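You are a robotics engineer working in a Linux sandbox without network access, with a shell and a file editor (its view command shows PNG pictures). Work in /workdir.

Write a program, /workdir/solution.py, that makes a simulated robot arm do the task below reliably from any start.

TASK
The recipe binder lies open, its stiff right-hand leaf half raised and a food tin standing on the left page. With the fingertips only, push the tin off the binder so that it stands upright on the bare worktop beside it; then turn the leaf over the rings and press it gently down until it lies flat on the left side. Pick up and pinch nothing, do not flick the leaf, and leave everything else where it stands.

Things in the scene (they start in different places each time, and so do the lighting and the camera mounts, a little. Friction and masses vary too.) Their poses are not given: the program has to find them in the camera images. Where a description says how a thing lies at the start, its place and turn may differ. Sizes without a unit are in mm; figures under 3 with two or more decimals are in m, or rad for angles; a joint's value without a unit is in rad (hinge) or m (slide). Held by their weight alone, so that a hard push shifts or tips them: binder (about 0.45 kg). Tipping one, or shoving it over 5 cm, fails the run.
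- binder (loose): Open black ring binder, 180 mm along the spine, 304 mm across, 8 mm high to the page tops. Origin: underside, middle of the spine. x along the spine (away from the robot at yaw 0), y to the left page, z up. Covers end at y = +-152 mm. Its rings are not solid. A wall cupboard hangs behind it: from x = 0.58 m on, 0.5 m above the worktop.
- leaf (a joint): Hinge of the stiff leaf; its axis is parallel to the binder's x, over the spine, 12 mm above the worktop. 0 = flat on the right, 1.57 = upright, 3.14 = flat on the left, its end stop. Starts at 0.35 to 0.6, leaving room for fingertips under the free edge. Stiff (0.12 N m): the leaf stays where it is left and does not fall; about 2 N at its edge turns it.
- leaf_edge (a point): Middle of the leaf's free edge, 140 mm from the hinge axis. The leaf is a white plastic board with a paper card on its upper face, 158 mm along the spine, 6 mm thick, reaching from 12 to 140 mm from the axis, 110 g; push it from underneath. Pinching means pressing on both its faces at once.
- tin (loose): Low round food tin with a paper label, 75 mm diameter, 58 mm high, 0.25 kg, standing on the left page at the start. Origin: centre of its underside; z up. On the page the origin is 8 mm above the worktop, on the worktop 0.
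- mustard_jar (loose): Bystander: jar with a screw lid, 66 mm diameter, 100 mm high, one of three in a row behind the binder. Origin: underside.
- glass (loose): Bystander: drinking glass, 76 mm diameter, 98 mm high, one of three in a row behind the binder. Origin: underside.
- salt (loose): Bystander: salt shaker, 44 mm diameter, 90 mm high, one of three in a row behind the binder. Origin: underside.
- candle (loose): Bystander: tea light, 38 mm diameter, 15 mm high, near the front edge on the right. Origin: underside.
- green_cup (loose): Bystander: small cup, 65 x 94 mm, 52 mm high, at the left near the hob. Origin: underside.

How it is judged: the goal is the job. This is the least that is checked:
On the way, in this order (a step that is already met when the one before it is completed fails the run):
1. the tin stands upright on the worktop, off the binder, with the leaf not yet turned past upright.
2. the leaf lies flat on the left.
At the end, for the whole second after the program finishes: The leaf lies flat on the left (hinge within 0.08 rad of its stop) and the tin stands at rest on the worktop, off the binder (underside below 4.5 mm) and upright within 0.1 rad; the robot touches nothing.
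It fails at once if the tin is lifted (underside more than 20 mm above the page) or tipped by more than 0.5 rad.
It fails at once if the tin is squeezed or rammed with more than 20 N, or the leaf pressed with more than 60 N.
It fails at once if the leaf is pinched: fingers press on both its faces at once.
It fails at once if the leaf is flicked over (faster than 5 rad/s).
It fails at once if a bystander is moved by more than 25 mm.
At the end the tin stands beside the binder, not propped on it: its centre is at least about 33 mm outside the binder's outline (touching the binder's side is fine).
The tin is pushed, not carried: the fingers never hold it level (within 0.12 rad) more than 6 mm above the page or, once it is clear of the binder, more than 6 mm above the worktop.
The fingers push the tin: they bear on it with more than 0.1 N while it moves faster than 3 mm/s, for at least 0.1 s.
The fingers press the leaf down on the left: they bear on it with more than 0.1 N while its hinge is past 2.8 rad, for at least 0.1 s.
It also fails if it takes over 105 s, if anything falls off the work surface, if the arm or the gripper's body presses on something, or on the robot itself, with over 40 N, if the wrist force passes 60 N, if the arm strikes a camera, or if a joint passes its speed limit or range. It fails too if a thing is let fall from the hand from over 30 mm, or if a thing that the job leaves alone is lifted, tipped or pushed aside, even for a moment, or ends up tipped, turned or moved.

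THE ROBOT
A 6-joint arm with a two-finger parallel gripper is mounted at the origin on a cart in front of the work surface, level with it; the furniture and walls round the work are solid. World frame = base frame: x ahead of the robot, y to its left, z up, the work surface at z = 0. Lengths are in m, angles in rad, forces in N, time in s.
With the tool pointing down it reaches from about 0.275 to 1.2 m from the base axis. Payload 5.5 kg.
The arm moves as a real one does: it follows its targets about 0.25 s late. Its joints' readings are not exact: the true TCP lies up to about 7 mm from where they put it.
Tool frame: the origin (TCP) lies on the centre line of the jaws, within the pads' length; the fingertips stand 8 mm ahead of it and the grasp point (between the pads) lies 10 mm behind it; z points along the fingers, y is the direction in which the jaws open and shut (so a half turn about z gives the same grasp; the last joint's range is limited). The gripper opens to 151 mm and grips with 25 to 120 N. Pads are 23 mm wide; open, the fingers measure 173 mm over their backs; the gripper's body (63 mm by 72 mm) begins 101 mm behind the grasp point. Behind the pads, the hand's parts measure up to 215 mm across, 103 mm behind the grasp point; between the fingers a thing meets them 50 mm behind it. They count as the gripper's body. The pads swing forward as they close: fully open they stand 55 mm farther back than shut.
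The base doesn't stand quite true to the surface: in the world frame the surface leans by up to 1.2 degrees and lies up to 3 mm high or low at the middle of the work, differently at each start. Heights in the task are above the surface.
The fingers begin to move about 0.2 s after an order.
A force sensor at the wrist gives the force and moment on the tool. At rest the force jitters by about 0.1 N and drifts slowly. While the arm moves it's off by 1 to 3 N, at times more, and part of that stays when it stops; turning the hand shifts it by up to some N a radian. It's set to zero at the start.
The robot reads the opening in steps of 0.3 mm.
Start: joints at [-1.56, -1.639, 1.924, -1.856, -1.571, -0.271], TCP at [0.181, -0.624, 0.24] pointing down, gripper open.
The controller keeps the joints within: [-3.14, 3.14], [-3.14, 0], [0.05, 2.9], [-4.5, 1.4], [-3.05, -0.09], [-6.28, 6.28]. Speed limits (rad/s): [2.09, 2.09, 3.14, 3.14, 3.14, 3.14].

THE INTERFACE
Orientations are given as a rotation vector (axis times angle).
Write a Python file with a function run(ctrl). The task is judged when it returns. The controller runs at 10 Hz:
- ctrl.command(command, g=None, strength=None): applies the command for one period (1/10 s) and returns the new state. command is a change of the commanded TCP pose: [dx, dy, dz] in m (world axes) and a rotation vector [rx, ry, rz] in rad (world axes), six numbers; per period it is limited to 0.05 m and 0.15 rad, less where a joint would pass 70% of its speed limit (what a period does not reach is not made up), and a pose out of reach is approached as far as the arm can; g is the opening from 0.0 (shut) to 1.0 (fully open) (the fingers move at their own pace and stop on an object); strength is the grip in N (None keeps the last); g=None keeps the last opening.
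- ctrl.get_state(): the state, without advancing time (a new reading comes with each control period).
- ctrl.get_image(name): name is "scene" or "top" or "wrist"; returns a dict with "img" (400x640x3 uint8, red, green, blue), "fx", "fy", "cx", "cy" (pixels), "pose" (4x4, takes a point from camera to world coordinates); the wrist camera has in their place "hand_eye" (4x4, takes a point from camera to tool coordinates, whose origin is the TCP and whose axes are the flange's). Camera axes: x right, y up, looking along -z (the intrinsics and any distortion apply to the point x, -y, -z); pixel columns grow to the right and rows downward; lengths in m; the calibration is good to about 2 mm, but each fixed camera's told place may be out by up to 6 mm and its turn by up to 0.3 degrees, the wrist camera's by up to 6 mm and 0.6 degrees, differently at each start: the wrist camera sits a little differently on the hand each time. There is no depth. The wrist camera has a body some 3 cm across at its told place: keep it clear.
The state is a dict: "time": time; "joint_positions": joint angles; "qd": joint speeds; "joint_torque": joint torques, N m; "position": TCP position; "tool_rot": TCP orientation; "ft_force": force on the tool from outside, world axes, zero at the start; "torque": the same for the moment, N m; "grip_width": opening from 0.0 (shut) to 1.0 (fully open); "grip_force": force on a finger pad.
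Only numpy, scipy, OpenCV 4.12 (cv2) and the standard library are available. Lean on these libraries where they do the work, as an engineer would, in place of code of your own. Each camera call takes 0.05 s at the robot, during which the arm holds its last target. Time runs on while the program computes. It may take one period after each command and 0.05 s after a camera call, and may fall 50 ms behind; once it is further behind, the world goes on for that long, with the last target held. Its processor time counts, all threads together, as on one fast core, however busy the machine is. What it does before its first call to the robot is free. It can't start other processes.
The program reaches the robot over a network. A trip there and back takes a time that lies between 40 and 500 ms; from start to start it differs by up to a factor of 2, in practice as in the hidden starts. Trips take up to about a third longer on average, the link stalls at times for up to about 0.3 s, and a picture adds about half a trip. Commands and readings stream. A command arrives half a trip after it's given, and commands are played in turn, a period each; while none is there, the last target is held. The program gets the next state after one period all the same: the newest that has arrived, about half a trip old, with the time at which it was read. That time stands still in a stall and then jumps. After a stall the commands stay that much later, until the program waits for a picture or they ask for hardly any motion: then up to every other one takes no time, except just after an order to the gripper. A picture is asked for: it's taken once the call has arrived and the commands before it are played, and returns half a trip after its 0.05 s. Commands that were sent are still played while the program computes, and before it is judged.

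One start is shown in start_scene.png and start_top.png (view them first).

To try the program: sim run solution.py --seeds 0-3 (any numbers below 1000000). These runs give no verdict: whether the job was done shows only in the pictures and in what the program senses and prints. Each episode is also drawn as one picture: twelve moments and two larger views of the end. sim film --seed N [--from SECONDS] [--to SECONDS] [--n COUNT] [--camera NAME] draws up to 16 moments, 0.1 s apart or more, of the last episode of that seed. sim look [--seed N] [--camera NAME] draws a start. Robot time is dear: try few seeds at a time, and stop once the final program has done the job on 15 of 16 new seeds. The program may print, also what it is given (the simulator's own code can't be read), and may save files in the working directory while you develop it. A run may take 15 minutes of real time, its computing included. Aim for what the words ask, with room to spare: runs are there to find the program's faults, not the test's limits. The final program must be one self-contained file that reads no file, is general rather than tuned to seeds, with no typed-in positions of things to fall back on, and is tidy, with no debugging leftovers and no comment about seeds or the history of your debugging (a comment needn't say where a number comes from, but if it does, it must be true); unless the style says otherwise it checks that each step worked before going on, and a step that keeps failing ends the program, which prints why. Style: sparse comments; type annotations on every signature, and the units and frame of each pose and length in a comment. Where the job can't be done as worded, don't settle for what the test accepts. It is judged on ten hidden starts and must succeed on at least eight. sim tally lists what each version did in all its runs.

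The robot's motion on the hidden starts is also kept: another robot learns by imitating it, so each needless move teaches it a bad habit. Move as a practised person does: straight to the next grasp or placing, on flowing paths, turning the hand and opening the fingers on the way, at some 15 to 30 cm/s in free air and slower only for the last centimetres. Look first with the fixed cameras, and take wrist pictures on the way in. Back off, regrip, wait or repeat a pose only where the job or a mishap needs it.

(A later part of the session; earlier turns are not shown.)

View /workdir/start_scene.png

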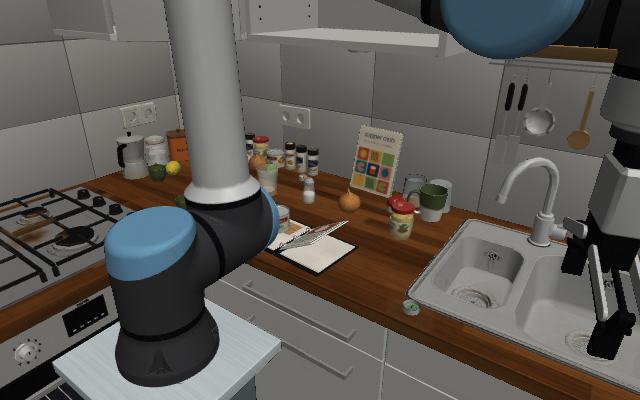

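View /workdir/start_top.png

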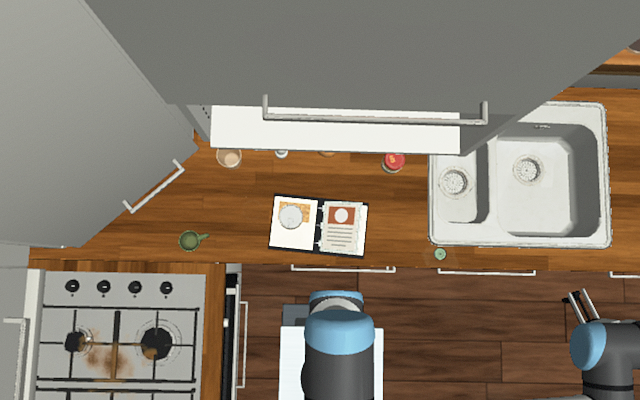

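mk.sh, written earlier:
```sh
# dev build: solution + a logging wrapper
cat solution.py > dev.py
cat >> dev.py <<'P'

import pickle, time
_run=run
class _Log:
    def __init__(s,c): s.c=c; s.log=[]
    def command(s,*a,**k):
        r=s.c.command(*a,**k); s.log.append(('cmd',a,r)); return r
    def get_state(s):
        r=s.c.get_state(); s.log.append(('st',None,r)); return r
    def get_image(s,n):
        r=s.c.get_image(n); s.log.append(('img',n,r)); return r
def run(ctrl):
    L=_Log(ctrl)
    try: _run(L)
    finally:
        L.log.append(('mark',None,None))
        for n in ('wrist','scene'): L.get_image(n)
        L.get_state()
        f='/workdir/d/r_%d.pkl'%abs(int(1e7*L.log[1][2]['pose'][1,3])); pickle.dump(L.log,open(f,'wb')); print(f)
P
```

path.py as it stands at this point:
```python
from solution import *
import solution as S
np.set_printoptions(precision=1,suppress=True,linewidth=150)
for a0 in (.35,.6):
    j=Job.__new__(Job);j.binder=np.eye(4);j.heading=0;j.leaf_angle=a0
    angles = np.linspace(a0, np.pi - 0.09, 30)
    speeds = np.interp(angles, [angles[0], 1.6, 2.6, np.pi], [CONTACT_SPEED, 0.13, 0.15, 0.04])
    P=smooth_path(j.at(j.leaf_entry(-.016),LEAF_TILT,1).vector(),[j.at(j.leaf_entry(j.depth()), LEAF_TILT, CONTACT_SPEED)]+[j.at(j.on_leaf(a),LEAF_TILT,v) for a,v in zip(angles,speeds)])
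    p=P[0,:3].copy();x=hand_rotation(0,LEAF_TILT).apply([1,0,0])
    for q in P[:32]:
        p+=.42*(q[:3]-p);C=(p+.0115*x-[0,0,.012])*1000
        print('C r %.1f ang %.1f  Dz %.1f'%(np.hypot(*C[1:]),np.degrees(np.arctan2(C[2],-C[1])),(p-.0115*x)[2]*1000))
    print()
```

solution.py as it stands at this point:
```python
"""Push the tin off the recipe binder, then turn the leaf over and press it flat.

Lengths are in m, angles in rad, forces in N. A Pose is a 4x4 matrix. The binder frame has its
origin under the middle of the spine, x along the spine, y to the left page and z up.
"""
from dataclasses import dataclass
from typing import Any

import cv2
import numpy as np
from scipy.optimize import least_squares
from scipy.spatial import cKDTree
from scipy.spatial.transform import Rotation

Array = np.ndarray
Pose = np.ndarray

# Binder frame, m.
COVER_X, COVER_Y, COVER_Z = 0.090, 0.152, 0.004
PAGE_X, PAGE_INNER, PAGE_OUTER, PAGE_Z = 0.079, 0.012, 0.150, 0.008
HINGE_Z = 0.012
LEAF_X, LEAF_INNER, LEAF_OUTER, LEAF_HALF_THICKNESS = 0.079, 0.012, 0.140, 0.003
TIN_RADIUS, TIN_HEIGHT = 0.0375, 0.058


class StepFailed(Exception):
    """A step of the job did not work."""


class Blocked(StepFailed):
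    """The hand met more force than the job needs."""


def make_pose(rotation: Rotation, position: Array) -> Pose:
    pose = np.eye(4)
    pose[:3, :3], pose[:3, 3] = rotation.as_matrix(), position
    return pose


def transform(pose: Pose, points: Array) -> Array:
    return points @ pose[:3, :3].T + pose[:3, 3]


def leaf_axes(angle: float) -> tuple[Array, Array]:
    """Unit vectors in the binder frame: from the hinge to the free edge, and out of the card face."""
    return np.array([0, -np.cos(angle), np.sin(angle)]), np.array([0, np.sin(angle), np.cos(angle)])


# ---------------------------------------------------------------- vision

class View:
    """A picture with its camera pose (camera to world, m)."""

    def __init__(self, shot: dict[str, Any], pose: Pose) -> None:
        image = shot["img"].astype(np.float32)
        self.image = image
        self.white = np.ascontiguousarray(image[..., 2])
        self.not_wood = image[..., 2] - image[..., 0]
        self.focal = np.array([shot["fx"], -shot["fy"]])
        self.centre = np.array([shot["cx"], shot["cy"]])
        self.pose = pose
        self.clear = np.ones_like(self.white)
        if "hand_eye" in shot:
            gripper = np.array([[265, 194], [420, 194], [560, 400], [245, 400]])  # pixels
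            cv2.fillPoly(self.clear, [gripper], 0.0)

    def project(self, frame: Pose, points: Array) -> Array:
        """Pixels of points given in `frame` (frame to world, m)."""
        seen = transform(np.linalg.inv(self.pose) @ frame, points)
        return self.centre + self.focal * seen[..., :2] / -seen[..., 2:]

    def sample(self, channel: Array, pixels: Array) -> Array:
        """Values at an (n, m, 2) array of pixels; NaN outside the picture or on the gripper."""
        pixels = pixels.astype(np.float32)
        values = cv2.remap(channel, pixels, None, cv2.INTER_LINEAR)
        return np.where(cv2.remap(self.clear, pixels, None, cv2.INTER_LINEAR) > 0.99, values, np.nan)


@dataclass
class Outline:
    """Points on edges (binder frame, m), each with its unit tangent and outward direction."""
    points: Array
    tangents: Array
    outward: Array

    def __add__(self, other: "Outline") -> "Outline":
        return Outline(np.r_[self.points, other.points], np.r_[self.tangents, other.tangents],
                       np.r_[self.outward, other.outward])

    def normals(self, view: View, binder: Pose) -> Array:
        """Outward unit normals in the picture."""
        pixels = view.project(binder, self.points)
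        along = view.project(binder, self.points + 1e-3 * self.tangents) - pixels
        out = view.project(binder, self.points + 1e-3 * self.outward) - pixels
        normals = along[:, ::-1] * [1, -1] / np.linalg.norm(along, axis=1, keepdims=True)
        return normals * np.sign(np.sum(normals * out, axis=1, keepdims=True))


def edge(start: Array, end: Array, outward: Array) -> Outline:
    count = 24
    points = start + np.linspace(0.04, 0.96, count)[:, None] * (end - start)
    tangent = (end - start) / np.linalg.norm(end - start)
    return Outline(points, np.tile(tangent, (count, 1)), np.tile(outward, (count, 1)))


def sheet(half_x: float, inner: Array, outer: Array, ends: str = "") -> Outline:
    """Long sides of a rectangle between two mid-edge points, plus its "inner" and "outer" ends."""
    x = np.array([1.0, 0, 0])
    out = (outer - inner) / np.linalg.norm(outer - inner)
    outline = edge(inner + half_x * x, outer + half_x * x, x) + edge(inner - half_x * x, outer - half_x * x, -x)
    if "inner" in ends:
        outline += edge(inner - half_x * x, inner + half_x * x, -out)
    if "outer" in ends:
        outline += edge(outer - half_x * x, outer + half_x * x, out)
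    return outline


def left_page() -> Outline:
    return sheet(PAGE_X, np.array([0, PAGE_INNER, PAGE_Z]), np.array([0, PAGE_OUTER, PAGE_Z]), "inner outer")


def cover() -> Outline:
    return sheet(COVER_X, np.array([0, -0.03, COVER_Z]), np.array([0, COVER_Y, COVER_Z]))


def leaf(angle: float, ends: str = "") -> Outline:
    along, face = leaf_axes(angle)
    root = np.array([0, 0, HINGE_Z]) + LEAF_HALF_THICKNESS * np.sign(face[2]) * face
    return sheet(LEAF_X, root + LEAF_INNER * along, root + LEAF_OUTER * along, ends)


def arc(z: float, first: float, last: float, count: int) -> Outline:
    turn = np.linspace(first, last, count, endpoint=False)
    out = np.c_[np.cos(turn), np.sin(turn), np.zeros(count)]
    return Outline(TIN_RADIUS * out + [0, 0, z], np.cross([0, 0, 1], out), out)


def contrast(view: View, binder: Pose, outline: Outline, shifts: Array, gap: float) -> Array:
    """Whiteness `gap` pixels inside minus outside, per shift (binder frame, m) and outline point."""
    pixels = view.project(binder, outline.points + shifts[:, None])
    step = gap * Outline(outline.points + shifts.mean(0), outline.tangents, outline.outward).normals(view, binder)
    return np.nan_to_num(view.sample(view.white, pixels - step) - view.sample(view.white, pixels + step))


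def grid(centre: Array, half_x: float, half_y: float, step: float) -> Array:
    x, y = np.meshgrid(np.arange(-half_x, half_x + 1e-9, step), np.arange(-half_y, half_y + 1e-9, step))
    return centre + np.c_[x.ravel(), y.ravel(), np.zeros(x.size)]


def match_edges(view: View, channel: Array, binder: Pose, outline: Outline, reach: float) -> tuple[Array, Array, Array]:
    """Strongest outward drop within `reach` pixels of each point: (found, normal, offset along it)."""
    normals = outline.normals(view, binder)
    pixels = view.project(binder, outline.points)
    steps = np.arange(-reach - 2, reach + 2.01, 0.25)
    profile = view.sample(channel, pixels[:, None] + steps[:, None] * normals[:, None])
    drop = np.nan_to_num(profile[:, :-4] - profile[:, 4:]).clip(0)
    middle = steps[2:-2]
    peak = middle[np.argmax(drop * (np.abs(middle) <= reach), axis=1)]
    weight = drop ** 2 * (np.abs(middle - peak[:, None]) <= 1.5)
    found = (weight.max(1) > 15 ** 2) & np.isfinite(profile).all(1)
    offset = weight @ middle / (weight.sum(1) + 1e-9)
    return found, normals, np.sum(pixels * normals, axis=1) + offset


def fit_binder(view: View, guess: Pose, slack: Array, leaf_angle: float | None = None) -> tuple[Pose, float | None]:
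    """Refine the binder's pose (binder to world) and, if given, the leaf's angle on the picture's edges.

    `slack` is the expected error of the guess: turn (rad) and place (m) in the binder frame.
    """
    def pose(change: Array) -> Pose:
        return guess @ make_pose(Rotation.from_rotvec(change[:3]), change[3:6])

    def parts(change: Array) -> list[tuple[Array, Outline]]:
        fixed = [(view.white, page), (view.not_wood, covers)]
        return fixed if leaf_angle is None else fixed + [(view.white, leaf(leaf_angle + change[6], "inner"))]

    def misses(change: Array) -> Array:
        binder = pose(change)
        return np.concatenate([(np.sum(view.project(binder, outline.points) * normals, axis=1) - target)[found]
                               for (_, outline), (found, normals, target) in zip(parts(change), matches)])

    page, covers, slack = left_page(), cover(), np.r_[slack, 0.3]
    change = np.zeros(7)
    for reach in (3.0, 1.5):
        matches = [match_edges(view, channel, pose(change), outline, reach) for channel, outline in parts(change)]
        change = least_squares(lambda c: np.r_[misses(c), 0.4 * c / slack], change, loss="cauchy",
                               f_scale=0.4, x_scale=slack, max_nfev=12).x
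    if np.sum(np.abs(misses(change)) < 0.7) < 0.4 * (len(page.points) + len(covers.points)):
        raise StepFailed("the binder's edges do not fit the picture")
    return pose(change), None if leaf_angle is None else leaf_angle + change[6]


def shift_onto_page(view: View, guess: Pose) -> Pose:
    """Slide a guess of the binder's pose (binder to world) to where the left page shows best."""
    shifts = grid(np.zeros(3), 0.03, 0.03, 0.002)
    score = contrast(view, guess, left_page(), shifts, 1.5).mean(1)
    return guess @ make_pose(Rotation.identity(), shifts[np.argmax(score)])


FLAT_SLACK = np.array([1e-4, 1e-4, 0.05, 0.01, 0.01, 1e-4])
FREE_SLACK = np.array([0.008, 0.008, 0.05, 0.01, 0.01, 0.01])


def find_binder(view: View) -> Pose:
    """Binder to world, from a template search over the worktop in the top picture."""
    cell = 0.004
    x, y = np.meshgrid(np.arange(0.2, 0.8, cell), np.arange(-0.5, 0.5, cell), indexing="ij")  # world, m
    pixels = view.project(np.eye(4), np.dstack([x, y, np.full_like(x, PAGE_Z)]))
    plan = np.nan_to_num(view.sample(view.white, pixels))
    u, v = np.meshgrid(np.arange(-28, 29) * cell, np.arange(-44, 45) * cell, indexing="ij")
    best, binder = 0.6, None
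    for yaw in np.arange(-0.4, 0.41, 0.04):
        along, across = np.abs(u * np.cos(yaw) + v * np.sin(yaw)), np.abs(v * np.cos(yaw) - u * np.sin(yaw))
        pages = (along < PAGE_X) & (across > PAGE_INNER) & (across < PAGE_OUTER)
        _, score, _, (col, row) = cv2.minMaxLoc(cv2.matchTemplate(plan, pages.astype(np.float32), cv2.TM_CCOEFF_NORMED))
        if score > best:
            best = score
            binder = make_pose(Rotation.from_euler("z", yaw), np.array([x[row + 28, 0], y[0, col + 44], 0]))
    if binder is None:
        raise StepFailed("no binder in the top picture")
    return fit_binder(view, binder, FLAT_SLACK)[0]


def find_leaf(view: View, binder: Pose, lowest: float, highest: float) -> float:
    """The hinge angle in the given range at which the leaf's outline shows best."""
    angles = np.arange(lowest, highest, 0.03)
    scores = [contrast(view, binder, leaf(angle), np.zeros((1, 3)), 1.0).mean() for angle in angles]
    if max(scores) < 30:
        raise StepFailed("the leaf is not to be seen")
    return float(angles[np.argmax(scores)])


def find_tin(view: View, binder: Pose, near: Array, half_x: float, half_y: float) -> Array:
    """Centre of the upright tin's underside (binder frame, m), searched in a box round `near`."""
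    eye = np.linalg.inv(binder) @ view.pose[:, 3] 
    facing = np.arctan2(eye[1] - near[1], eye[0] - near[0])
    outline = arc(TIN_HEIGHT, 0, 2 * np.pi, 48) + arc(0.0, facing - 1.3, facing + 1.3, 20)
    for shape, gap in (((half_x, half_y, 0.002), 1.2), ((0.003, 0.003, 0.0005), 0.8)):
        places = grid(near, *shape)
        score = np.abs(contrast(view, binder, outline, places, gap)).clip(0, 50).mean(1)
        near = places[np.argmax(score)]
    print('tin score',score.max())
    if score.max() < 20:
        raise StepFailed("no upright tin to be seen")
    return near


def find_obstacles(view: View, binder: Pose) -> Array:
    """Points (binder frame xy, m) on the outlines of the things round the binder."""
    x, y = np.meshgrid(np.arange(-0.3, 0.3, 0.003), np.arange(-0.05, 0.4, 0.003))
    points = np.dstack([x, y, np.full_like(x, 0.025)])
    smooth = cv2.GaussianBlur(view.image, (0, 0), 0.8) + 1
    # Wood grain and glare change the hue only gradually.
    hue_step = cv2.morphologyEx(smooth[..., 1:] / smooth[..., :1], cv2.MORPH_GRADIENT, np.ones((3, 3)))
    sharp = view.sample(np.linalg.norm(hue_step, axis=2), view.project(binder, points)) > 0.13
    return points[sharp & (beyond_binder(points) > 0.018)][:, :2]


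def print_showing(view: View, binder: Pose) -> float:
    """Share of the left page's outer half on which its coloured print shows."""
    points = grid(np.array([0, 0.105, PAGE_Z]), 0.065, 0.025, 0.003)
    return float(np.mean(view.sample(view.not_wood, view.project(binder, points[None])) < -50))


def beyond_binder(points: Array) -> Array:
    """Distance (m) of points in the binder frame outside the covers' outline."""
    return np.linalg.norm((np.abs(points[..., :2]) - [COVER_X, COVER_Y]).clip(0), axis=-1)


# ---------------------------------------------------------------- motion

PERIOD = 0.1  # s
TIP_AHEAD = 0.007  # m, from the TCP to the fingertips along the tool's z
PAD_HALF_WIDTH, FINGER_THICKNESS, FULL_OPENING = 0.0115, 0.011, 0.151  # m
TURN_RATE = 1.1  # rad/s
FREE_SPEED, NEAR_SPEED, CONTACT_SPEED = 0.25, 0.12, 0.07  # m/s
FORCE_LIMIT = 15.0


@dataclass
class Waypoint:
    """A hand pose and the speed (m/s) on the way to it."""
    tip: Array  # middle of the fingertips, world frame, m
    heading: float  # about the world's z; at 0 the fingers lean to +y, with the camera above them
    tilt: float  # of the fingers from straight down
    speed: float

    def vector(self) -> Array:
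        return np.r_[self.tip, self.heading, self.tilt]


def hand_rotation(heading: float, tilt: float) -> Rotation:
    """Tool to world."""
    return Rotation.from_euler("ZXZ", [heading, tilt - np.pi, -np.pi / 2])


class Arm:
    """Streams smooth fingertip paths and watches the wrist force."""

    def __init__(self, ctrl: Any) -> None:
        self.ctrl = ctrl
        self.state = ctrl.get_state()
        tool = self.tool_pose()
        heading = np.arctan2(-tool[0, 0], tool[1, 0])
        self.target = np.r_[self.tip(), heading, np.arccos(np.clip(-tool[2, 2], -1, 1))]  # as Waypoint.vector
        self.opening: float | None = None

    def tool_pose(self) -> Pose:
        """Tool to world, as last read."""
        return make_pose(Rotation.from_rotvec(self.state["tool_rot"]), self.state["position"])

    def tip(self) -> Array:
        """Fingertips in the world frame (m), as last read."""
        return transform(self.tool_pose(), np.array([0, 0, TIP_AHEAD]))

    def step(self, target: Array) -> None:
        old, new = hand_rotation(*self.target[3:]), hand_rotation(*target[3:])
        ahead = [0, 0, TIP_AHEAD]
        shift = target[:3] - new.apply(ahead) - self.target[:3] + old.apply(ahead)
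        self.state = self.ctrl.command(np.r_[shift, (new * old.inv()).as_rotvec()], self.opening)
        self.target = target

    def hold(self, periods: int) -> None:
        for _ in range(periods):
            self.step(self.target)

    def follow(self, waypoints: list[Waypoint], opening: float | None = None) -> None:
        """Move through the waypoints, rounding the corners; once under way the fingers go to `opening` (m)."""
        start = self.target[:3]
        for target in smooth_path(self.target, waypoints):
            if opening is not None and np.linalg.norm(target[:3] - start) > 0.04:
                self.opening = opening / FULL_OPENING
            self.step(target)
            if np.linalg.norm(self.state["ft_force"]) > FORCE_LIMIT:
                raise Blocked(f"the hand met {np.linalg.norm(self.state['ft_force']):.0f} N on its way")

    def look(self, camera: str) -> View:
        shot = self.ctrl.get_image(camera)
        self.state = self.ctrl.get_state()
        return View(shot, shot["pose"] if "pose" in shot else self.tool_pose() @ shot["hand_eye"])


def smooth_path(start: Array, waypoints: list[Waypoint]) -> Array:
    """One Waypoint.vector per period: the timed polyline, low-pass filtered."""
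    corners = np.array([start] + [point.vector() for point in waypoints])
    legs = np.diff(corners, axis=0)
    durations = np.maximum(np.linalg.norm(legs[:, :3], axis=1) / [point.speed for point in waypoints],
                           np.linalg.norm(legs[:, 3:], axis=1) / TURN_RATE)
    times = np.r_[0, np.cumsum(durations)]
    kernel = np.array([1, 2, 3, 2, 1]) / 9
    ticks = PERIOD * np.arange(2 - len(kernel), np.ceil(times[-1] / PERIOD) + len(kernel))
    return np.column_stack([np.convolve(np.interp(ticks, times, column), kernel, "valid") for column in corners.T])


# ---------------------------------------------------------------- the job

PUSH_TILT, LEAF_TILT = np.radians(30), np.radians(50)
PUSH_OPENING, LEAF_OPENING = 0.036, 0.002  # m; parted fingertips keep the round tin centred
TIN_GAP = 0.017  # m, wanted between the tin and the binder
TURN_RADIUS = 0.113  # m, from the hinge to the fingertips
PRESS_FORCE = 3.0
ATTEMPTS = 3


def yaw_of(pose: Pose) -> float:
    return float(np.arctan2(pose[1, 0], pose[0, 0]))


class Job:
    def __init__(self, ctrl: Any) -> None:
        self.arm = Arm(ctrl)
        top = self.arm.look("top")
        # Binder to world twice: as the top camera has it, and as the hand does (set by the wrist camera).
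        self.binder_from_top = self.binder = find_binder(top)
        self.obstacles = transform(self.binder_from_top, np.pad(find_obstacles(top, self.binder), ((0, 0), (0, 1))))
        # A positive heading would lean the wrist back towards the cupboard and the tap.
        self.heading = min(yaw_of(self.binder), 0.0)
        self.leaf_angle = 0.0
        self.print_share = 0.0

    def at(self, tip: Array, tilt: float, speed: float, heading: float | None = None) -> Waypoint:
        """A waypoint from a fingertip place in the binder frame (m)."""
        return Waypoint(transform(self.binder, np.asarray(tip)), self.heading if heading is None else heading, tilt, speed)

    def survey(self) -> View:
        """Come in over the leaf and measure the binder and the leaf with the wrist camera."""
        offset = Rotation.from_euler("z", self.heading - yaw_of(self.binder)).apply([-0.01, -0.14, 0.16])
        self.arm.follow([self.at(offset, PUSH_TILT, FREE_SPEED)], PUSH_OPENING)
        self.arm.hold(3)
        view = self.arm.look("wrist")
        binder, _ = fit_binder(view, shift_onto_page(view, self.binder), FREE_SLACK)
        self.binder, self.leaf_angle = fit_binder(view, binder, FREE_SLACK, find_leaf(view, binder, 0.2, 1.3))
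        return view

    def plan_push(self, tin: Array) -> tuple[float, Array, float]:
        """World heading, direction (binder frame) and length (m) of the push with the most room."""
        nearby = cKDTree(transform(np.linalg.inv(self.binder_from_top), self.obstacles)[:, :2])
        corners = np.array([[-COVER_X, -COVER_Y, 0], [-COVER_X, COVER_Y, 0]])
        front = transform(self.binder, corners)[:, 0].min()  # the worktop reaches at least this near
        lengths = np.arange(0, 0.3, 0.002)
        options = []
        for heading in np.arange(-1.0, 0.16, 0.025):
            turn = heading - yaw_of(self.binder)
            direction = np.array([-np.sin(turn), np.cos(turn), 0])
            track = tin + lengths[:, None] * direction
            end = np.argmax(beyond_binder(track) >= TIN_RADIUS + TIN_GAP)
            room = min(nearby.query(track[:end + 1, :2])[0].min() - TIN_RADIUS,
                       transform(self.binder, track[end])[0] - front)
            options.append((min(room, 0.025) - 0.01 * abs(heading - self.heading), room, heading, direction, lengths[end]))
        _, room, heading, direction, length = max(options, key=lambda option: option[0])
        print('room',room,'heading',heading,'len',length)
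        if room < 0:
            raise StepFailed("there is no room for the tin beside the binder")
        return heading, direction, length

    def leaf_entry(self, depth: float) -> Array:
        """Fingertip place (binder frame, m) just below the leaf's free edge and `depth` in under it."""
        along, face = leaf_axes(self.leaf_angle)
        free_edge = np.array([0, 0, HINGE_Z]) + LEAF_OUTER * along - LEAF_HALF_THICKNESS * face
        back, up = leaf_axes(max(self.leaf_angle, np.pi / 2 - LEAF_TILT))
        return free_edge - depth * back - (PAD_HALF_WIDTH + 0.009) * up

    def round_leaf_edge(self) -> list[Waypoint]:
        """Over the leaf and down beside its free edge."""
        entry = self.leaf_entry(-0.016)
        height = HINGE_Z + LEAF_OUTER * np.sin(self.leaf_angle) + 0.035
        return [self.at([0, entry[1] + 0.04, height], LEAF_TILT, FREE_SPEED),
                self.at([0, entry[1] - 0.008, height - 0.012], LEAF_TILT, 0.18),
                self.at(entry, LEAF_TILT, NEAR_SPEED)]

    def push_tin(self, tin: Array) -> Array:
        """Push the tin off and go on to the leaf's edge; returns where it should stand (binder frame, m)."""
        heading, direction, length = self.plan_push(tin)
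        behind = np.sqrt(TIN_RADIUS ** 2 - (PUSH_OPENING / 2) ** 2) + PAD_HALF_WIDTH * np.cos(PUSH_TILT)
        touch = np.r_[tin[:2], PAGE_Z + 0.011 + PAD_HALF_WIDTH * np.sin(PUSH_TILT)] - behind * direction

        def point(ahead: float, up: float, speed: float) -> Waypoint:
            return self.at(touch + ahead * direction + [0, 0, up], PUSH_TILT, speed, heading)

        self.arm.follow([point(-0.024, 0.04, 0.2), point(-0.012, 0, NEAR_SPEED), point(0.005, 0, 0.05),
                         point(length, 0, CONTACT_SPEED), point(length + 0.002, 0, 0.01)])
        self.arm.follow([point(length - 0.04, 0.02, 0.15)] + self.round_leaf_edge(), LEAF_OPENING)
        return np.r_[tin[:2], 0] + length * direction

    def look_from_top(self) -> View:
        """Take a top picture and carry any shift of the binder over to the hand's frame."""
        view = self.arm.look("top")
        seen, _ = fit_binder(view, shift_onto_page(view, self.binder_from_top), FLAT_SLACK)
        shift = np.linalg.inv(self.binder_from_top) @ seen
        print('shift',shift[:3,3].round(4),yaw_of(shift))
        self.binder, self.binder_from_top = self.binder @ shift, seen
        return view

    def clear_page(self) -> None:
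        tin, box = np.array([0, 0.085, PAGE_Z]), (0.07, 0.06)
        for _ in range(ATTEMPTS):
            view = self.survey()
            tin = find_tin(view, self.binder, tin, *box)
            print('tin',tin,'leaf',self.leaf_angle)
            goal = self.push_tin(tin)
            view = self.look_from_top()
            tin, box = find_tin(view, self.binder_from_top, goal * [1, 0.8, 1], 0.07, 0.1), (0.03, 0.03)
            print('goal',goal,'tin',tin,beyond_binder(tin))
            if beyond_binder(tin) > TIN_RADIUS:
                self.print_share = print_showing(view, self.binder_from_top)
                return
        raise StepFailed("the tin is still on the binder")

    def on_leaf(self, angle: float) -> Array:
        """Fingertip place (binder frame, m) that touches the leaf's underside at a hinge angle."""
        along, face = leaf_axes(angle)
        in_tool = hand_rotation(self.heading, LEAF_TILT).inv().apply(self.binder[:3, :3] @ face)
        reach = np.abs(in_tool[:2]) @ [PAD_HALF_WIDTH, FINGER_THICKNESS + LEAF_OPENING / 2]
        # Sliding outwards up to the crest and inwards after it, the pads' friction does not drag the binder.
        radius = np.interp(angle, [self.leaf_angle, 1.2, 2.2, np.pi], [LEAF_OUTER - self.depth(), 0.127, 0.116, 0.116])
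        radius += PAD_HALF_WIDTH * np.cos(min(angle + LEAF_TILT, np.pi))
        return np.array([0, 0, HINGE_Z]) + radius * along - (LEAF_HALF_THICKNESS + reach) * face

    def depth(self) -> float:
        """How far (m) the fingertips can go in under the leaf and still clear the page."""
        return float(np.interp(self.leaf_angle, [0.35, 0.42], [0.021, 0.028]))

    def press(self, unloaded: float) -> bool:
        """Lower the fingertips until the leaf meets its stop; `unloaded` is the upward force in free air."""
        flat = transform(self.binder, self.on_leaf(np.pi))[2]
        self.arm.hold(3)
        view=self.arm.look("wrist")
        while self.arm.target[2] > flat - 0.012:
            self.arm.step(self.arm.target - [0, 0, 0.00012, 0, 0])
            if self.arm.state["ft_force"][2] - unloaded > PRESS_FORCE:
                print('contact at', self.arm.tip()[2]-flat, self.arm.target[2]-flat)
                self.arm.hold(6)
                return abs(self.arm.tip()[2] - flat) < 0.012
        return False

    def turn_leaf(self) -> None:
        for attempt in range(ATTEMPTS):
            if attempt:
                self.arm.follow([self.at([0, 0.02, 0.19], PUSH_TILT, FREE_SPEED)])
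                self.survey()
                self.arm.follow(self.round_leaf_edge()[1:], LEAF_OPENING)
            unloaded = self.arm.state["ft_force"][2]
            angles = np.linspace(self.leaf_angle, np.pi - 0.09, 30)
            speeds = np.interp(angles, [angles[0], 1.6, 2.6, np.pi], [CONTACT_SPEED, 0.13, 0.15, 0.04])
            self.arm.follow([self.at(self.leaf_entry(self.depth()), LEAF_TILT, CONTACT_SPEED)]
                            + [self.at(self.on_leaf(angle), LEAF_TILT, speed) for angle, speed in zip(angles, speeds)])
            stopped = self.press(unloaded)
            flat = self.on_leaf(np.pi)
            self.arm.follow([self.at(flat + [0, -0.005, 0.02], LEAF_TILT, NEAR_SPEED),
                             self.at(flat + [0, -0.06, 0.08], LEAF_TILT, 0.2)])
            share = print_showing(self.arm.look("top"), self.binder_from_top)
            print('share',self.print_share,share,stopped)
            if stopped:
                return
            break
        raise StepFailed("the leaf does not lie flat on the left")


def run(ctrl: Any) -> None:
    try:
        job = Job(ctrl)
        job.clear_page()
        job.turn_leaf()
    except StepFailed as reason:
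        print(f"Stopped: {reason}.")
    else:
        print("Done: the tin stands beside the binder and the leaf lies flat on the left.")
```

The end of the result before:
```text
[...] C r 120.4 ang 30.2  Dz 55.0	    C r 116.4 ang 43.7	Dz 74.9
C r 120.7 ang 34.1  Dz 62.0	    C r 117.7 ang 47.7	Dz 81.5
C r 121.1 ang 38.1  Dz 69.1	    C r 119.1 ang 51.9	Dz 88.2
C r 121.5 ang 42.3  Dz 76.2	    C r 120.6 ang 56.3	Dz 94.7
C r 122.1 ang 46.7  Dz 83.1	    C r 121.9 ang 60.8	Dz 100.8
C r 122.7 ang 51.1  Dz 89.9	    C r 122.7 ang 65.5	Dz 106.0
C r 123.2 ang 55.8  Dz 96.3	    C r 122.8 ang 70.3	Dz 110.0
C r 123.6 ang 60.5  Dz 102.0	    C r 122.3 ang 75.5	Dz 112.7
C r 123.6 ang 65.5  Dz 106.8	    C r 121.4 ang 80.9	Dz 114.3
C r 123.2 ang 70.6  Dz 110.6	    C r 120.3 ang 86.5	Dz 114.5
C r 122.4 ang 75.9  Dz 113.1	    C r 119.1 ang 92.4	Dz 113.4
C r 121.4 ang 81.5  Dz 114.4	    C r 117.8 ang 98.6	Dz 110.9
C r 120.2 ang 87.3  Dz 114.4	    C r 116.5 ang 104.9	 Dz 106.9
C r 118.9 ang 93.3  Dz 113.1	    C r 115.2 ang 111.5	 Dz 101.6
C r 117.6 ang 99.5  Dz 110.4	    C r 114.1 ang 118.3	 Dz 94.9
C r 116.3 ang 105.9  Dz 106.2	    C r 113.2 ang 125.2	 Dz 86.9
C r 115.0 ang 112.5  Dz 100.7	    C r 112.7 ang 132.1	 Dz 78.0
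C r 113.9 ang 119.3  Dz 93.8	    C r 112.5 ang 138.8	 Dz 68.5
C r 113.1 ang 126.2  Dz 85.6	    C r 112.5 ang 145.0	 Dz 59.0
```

```bash
cd /workdir; python3 - <<'E'
s=open('solution.py').read()
s=s.replace("[self.at(self.leaf_entry(self.depth()), LEAF_TILT, CONTACT_SPEED)]","[self.at(self.leaf_entry(self.depth() - 0.003), LEAF_TILT, CONTACT_SPEED),\n                             self.at(self.leaf_entry(self.depth()), LEAF_TILT, 0.012)]")
s=s.replace("[0.35, 0.42], [0.021, 0.028]","[0.35, 0.42], [0.023, 0.029]").replace("[LEAF_OUTER - self.depth(), 0.127, 0.116, 0.116]","[LEAF_OUTER - self.depth() + 0.002, 0.129, 0.116, 0.116]")
open('solution.py','w').write(s)
s=open('path.py').read()
s=s.replace("[j.at(j.leaf_entry(j.depth()), LEAF_TILT, CONTACT_SPEED)]","[j.at(j.leaf_entry(j.depth()-.003), LEAF_TILT, CONTACT_SPEED),j.at(j.leaf_entry(j.depth()), LEAF_TILT, .012)]")
open('path.py','w').write(s)
E
python3 path.py | pr -2 -t -l 200 | sed -n 6,28p; sh mk.sh; rm d/r_*; sim run dev.py --seeds 3;  sim run dev.py --seeds 14-15
```

```text
C r 140.4 ang 14.9  Dz 30.5	    C r 137.8 ang 29.2	Dz 61.7
C r 135.4 ang 13.9  Dz 26.9	    C r 131.7 ang 28.7	Dz 57.7
C r 131.2 ang 13.0  Dz 24.0	    C r 126.1 ang 28.2	Dz 54.1
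C r 128.0 ang 12.6  Dz 22.3	    C r 121.6 ang 27.9	Dz 51.3
C r 125.4 ang 12.9  Dz 22.3	    C r 118.4 ang 27.9	Dz 49.8
C r 123.4 ang 14.0  Dz 24.2	    C r 116.2 ang 28.6	Dz 50.1
C r 121.7 ang 16.0  Dz 27.8	    C r 115.0 ang 30.2	Dz 52.2
C r 120.7 ang 18.6  Dz 32.8	    C r 114.6 ang 32.6	Dz 56.1
C r 120.2 ang 21.7  Dz 38.7	    C r 114.9 ang 35.6	Dz 61.3
C r 120.2 ang 25.0  Dz 45.2	    C r 115.7 ang 39.0	Dz 67.3
C r 120.5 ang 28.7  Dz 52.1	    C r 116.9 ang 42.7	Dz 73.7
C r 120.9 ang 32.4  Dz 59.3	    C r 118.4 ang 46.6	Dz 80.5
C r 121.5 ang 36.4  Dz 66.5	    C r 120.0 ang 50.7	Dz 87.3
C r 122.2 ang 40.5  Dz 73.7	    C r 121.7 ang 55.0	Dz 94.0
C r 122.9 ang 44.7  Dz 80.9	    C r 123.2 ang 59.4	Dz 100.4
C r 123.6 ang 49.1  Dz 87.9	    C r 124.1 ang 63.9	Dz 105.9
C r 124.4 ang 53.6  Dz 94.5	    C r 124.5 ang 68.6	Dz 110.3
C r 125.0 ang 58.3  Dz 100.7	    C r 124.1 ang 73.6	Dz 113.4
C r 125.2 ang 63.1  Dz 106.0	    C r 123.3 ang 78.8	Dz 115.3
C r 125.0 ang 68.0  Dz 110.3	    C r 122.2 ang 84.3	Dz 115.9
C r 124.4 ang 73.1  Dz 113.4	    C r 120.8 ang 90.0	Dz 115.2
C r 123.4 ang 78.5  Dz 115.3	    C r 119.4 ang 96.0	Dz 113.1
C r 122.2 ang 84.1  Dz 115.9	    C r 117.8 ang 102.2	 Dz 109.6
seed 3: ran (27.82 s, 0.2 s of it while the program computed)
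  peaks (forces smoothed over 0.04 s; joint_speed as a share of its limit): {'wrist_N': 13.0, 'joint_speed': 0.33}
  printed:
    tin score 41.852524
    tin [0.017 0.09  0.008] leaf 0.5310626064909645
    room 0.09013503414754459 heading 8.881784197001252e-16 len 0.11800000000000001
    shift [ 0. -0.  0.] 5.809879085695481e-05
    tin score 50.0
    goal [0.02650502 0.20761656 0.        ] tin [0.02300502 0.20359325 0.        ] 0.0515932458177045
    contact at -0.00020777475473867518 -0.0009237098319970702
    share 0.4505347593582888 0.36363636363636365 True
    Done: the tin stands beside the binder and the leaf lies flat on the left.
    /workdir/d/r_904074.pkl
seed 3 drawn, picture: /workdir/pics/film_7_3.png
1 run
seed 14: ran (26.87 s, 0.24 s of it while the program computed)
  peaks (forces smoothed over 0.04 s; joint_speed as a share of its limit): {'wrist_N': 15.43, 'joint_speed': 0.31}
  printed:
    tin score 45.577003
    tin [-0.0065  0.089   0.008 ] leaf 0.4542233967643649
    room 0.09322390711465112 heading 8.881784197001252e-16 len 0.12
    shift [0. 0. 0.] 0.00014757392001513666
    tin score 49.606014
    goal [0.01461893 0.20712701 0.        ] tin [0.01411893 0.20570161 0.        ] 0.053701609531035394
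    contact at 0.0008602858908839175 4.258426582448918e-05
    Stopped: the hand met 15 N on its way.
    /workdir/d/r_1156083.pkl
seed 15: ran (27.6 s, 0.23 s of it while the program computed)
  peaks (forces smoothed over 0.04 s; joint_speed as a share of its limit): {'wrist_N': 16.76, 'joint_speed': 0.35}
  printed:
    tin score 44.975555
    tin [0.026  0.0625 0.008 ] leaf 0.4560960641280797
    room 0.026613205040805894 heading -0.14999999999999925 len 0.146
    shift [ 0. -0.  0.] 7.127305204866318e-05
    tin score 44.600098
    goal [0.04640654 0.20706685 0.        ] tin [0.03640654 0.20565348 0.        ] 0.05365347744355914
    contact at 0.0003048847934245605 -0.0004938449849526717
    Stopped: the hand met 17 N on its way.
    /workdir/d/r_637849.pkl
seed 14 drawn, picture: /workdir/pics/film_9_14.png
seed 15 drawn, picture: /workdir/pics/film_9_15.png
2 run
```

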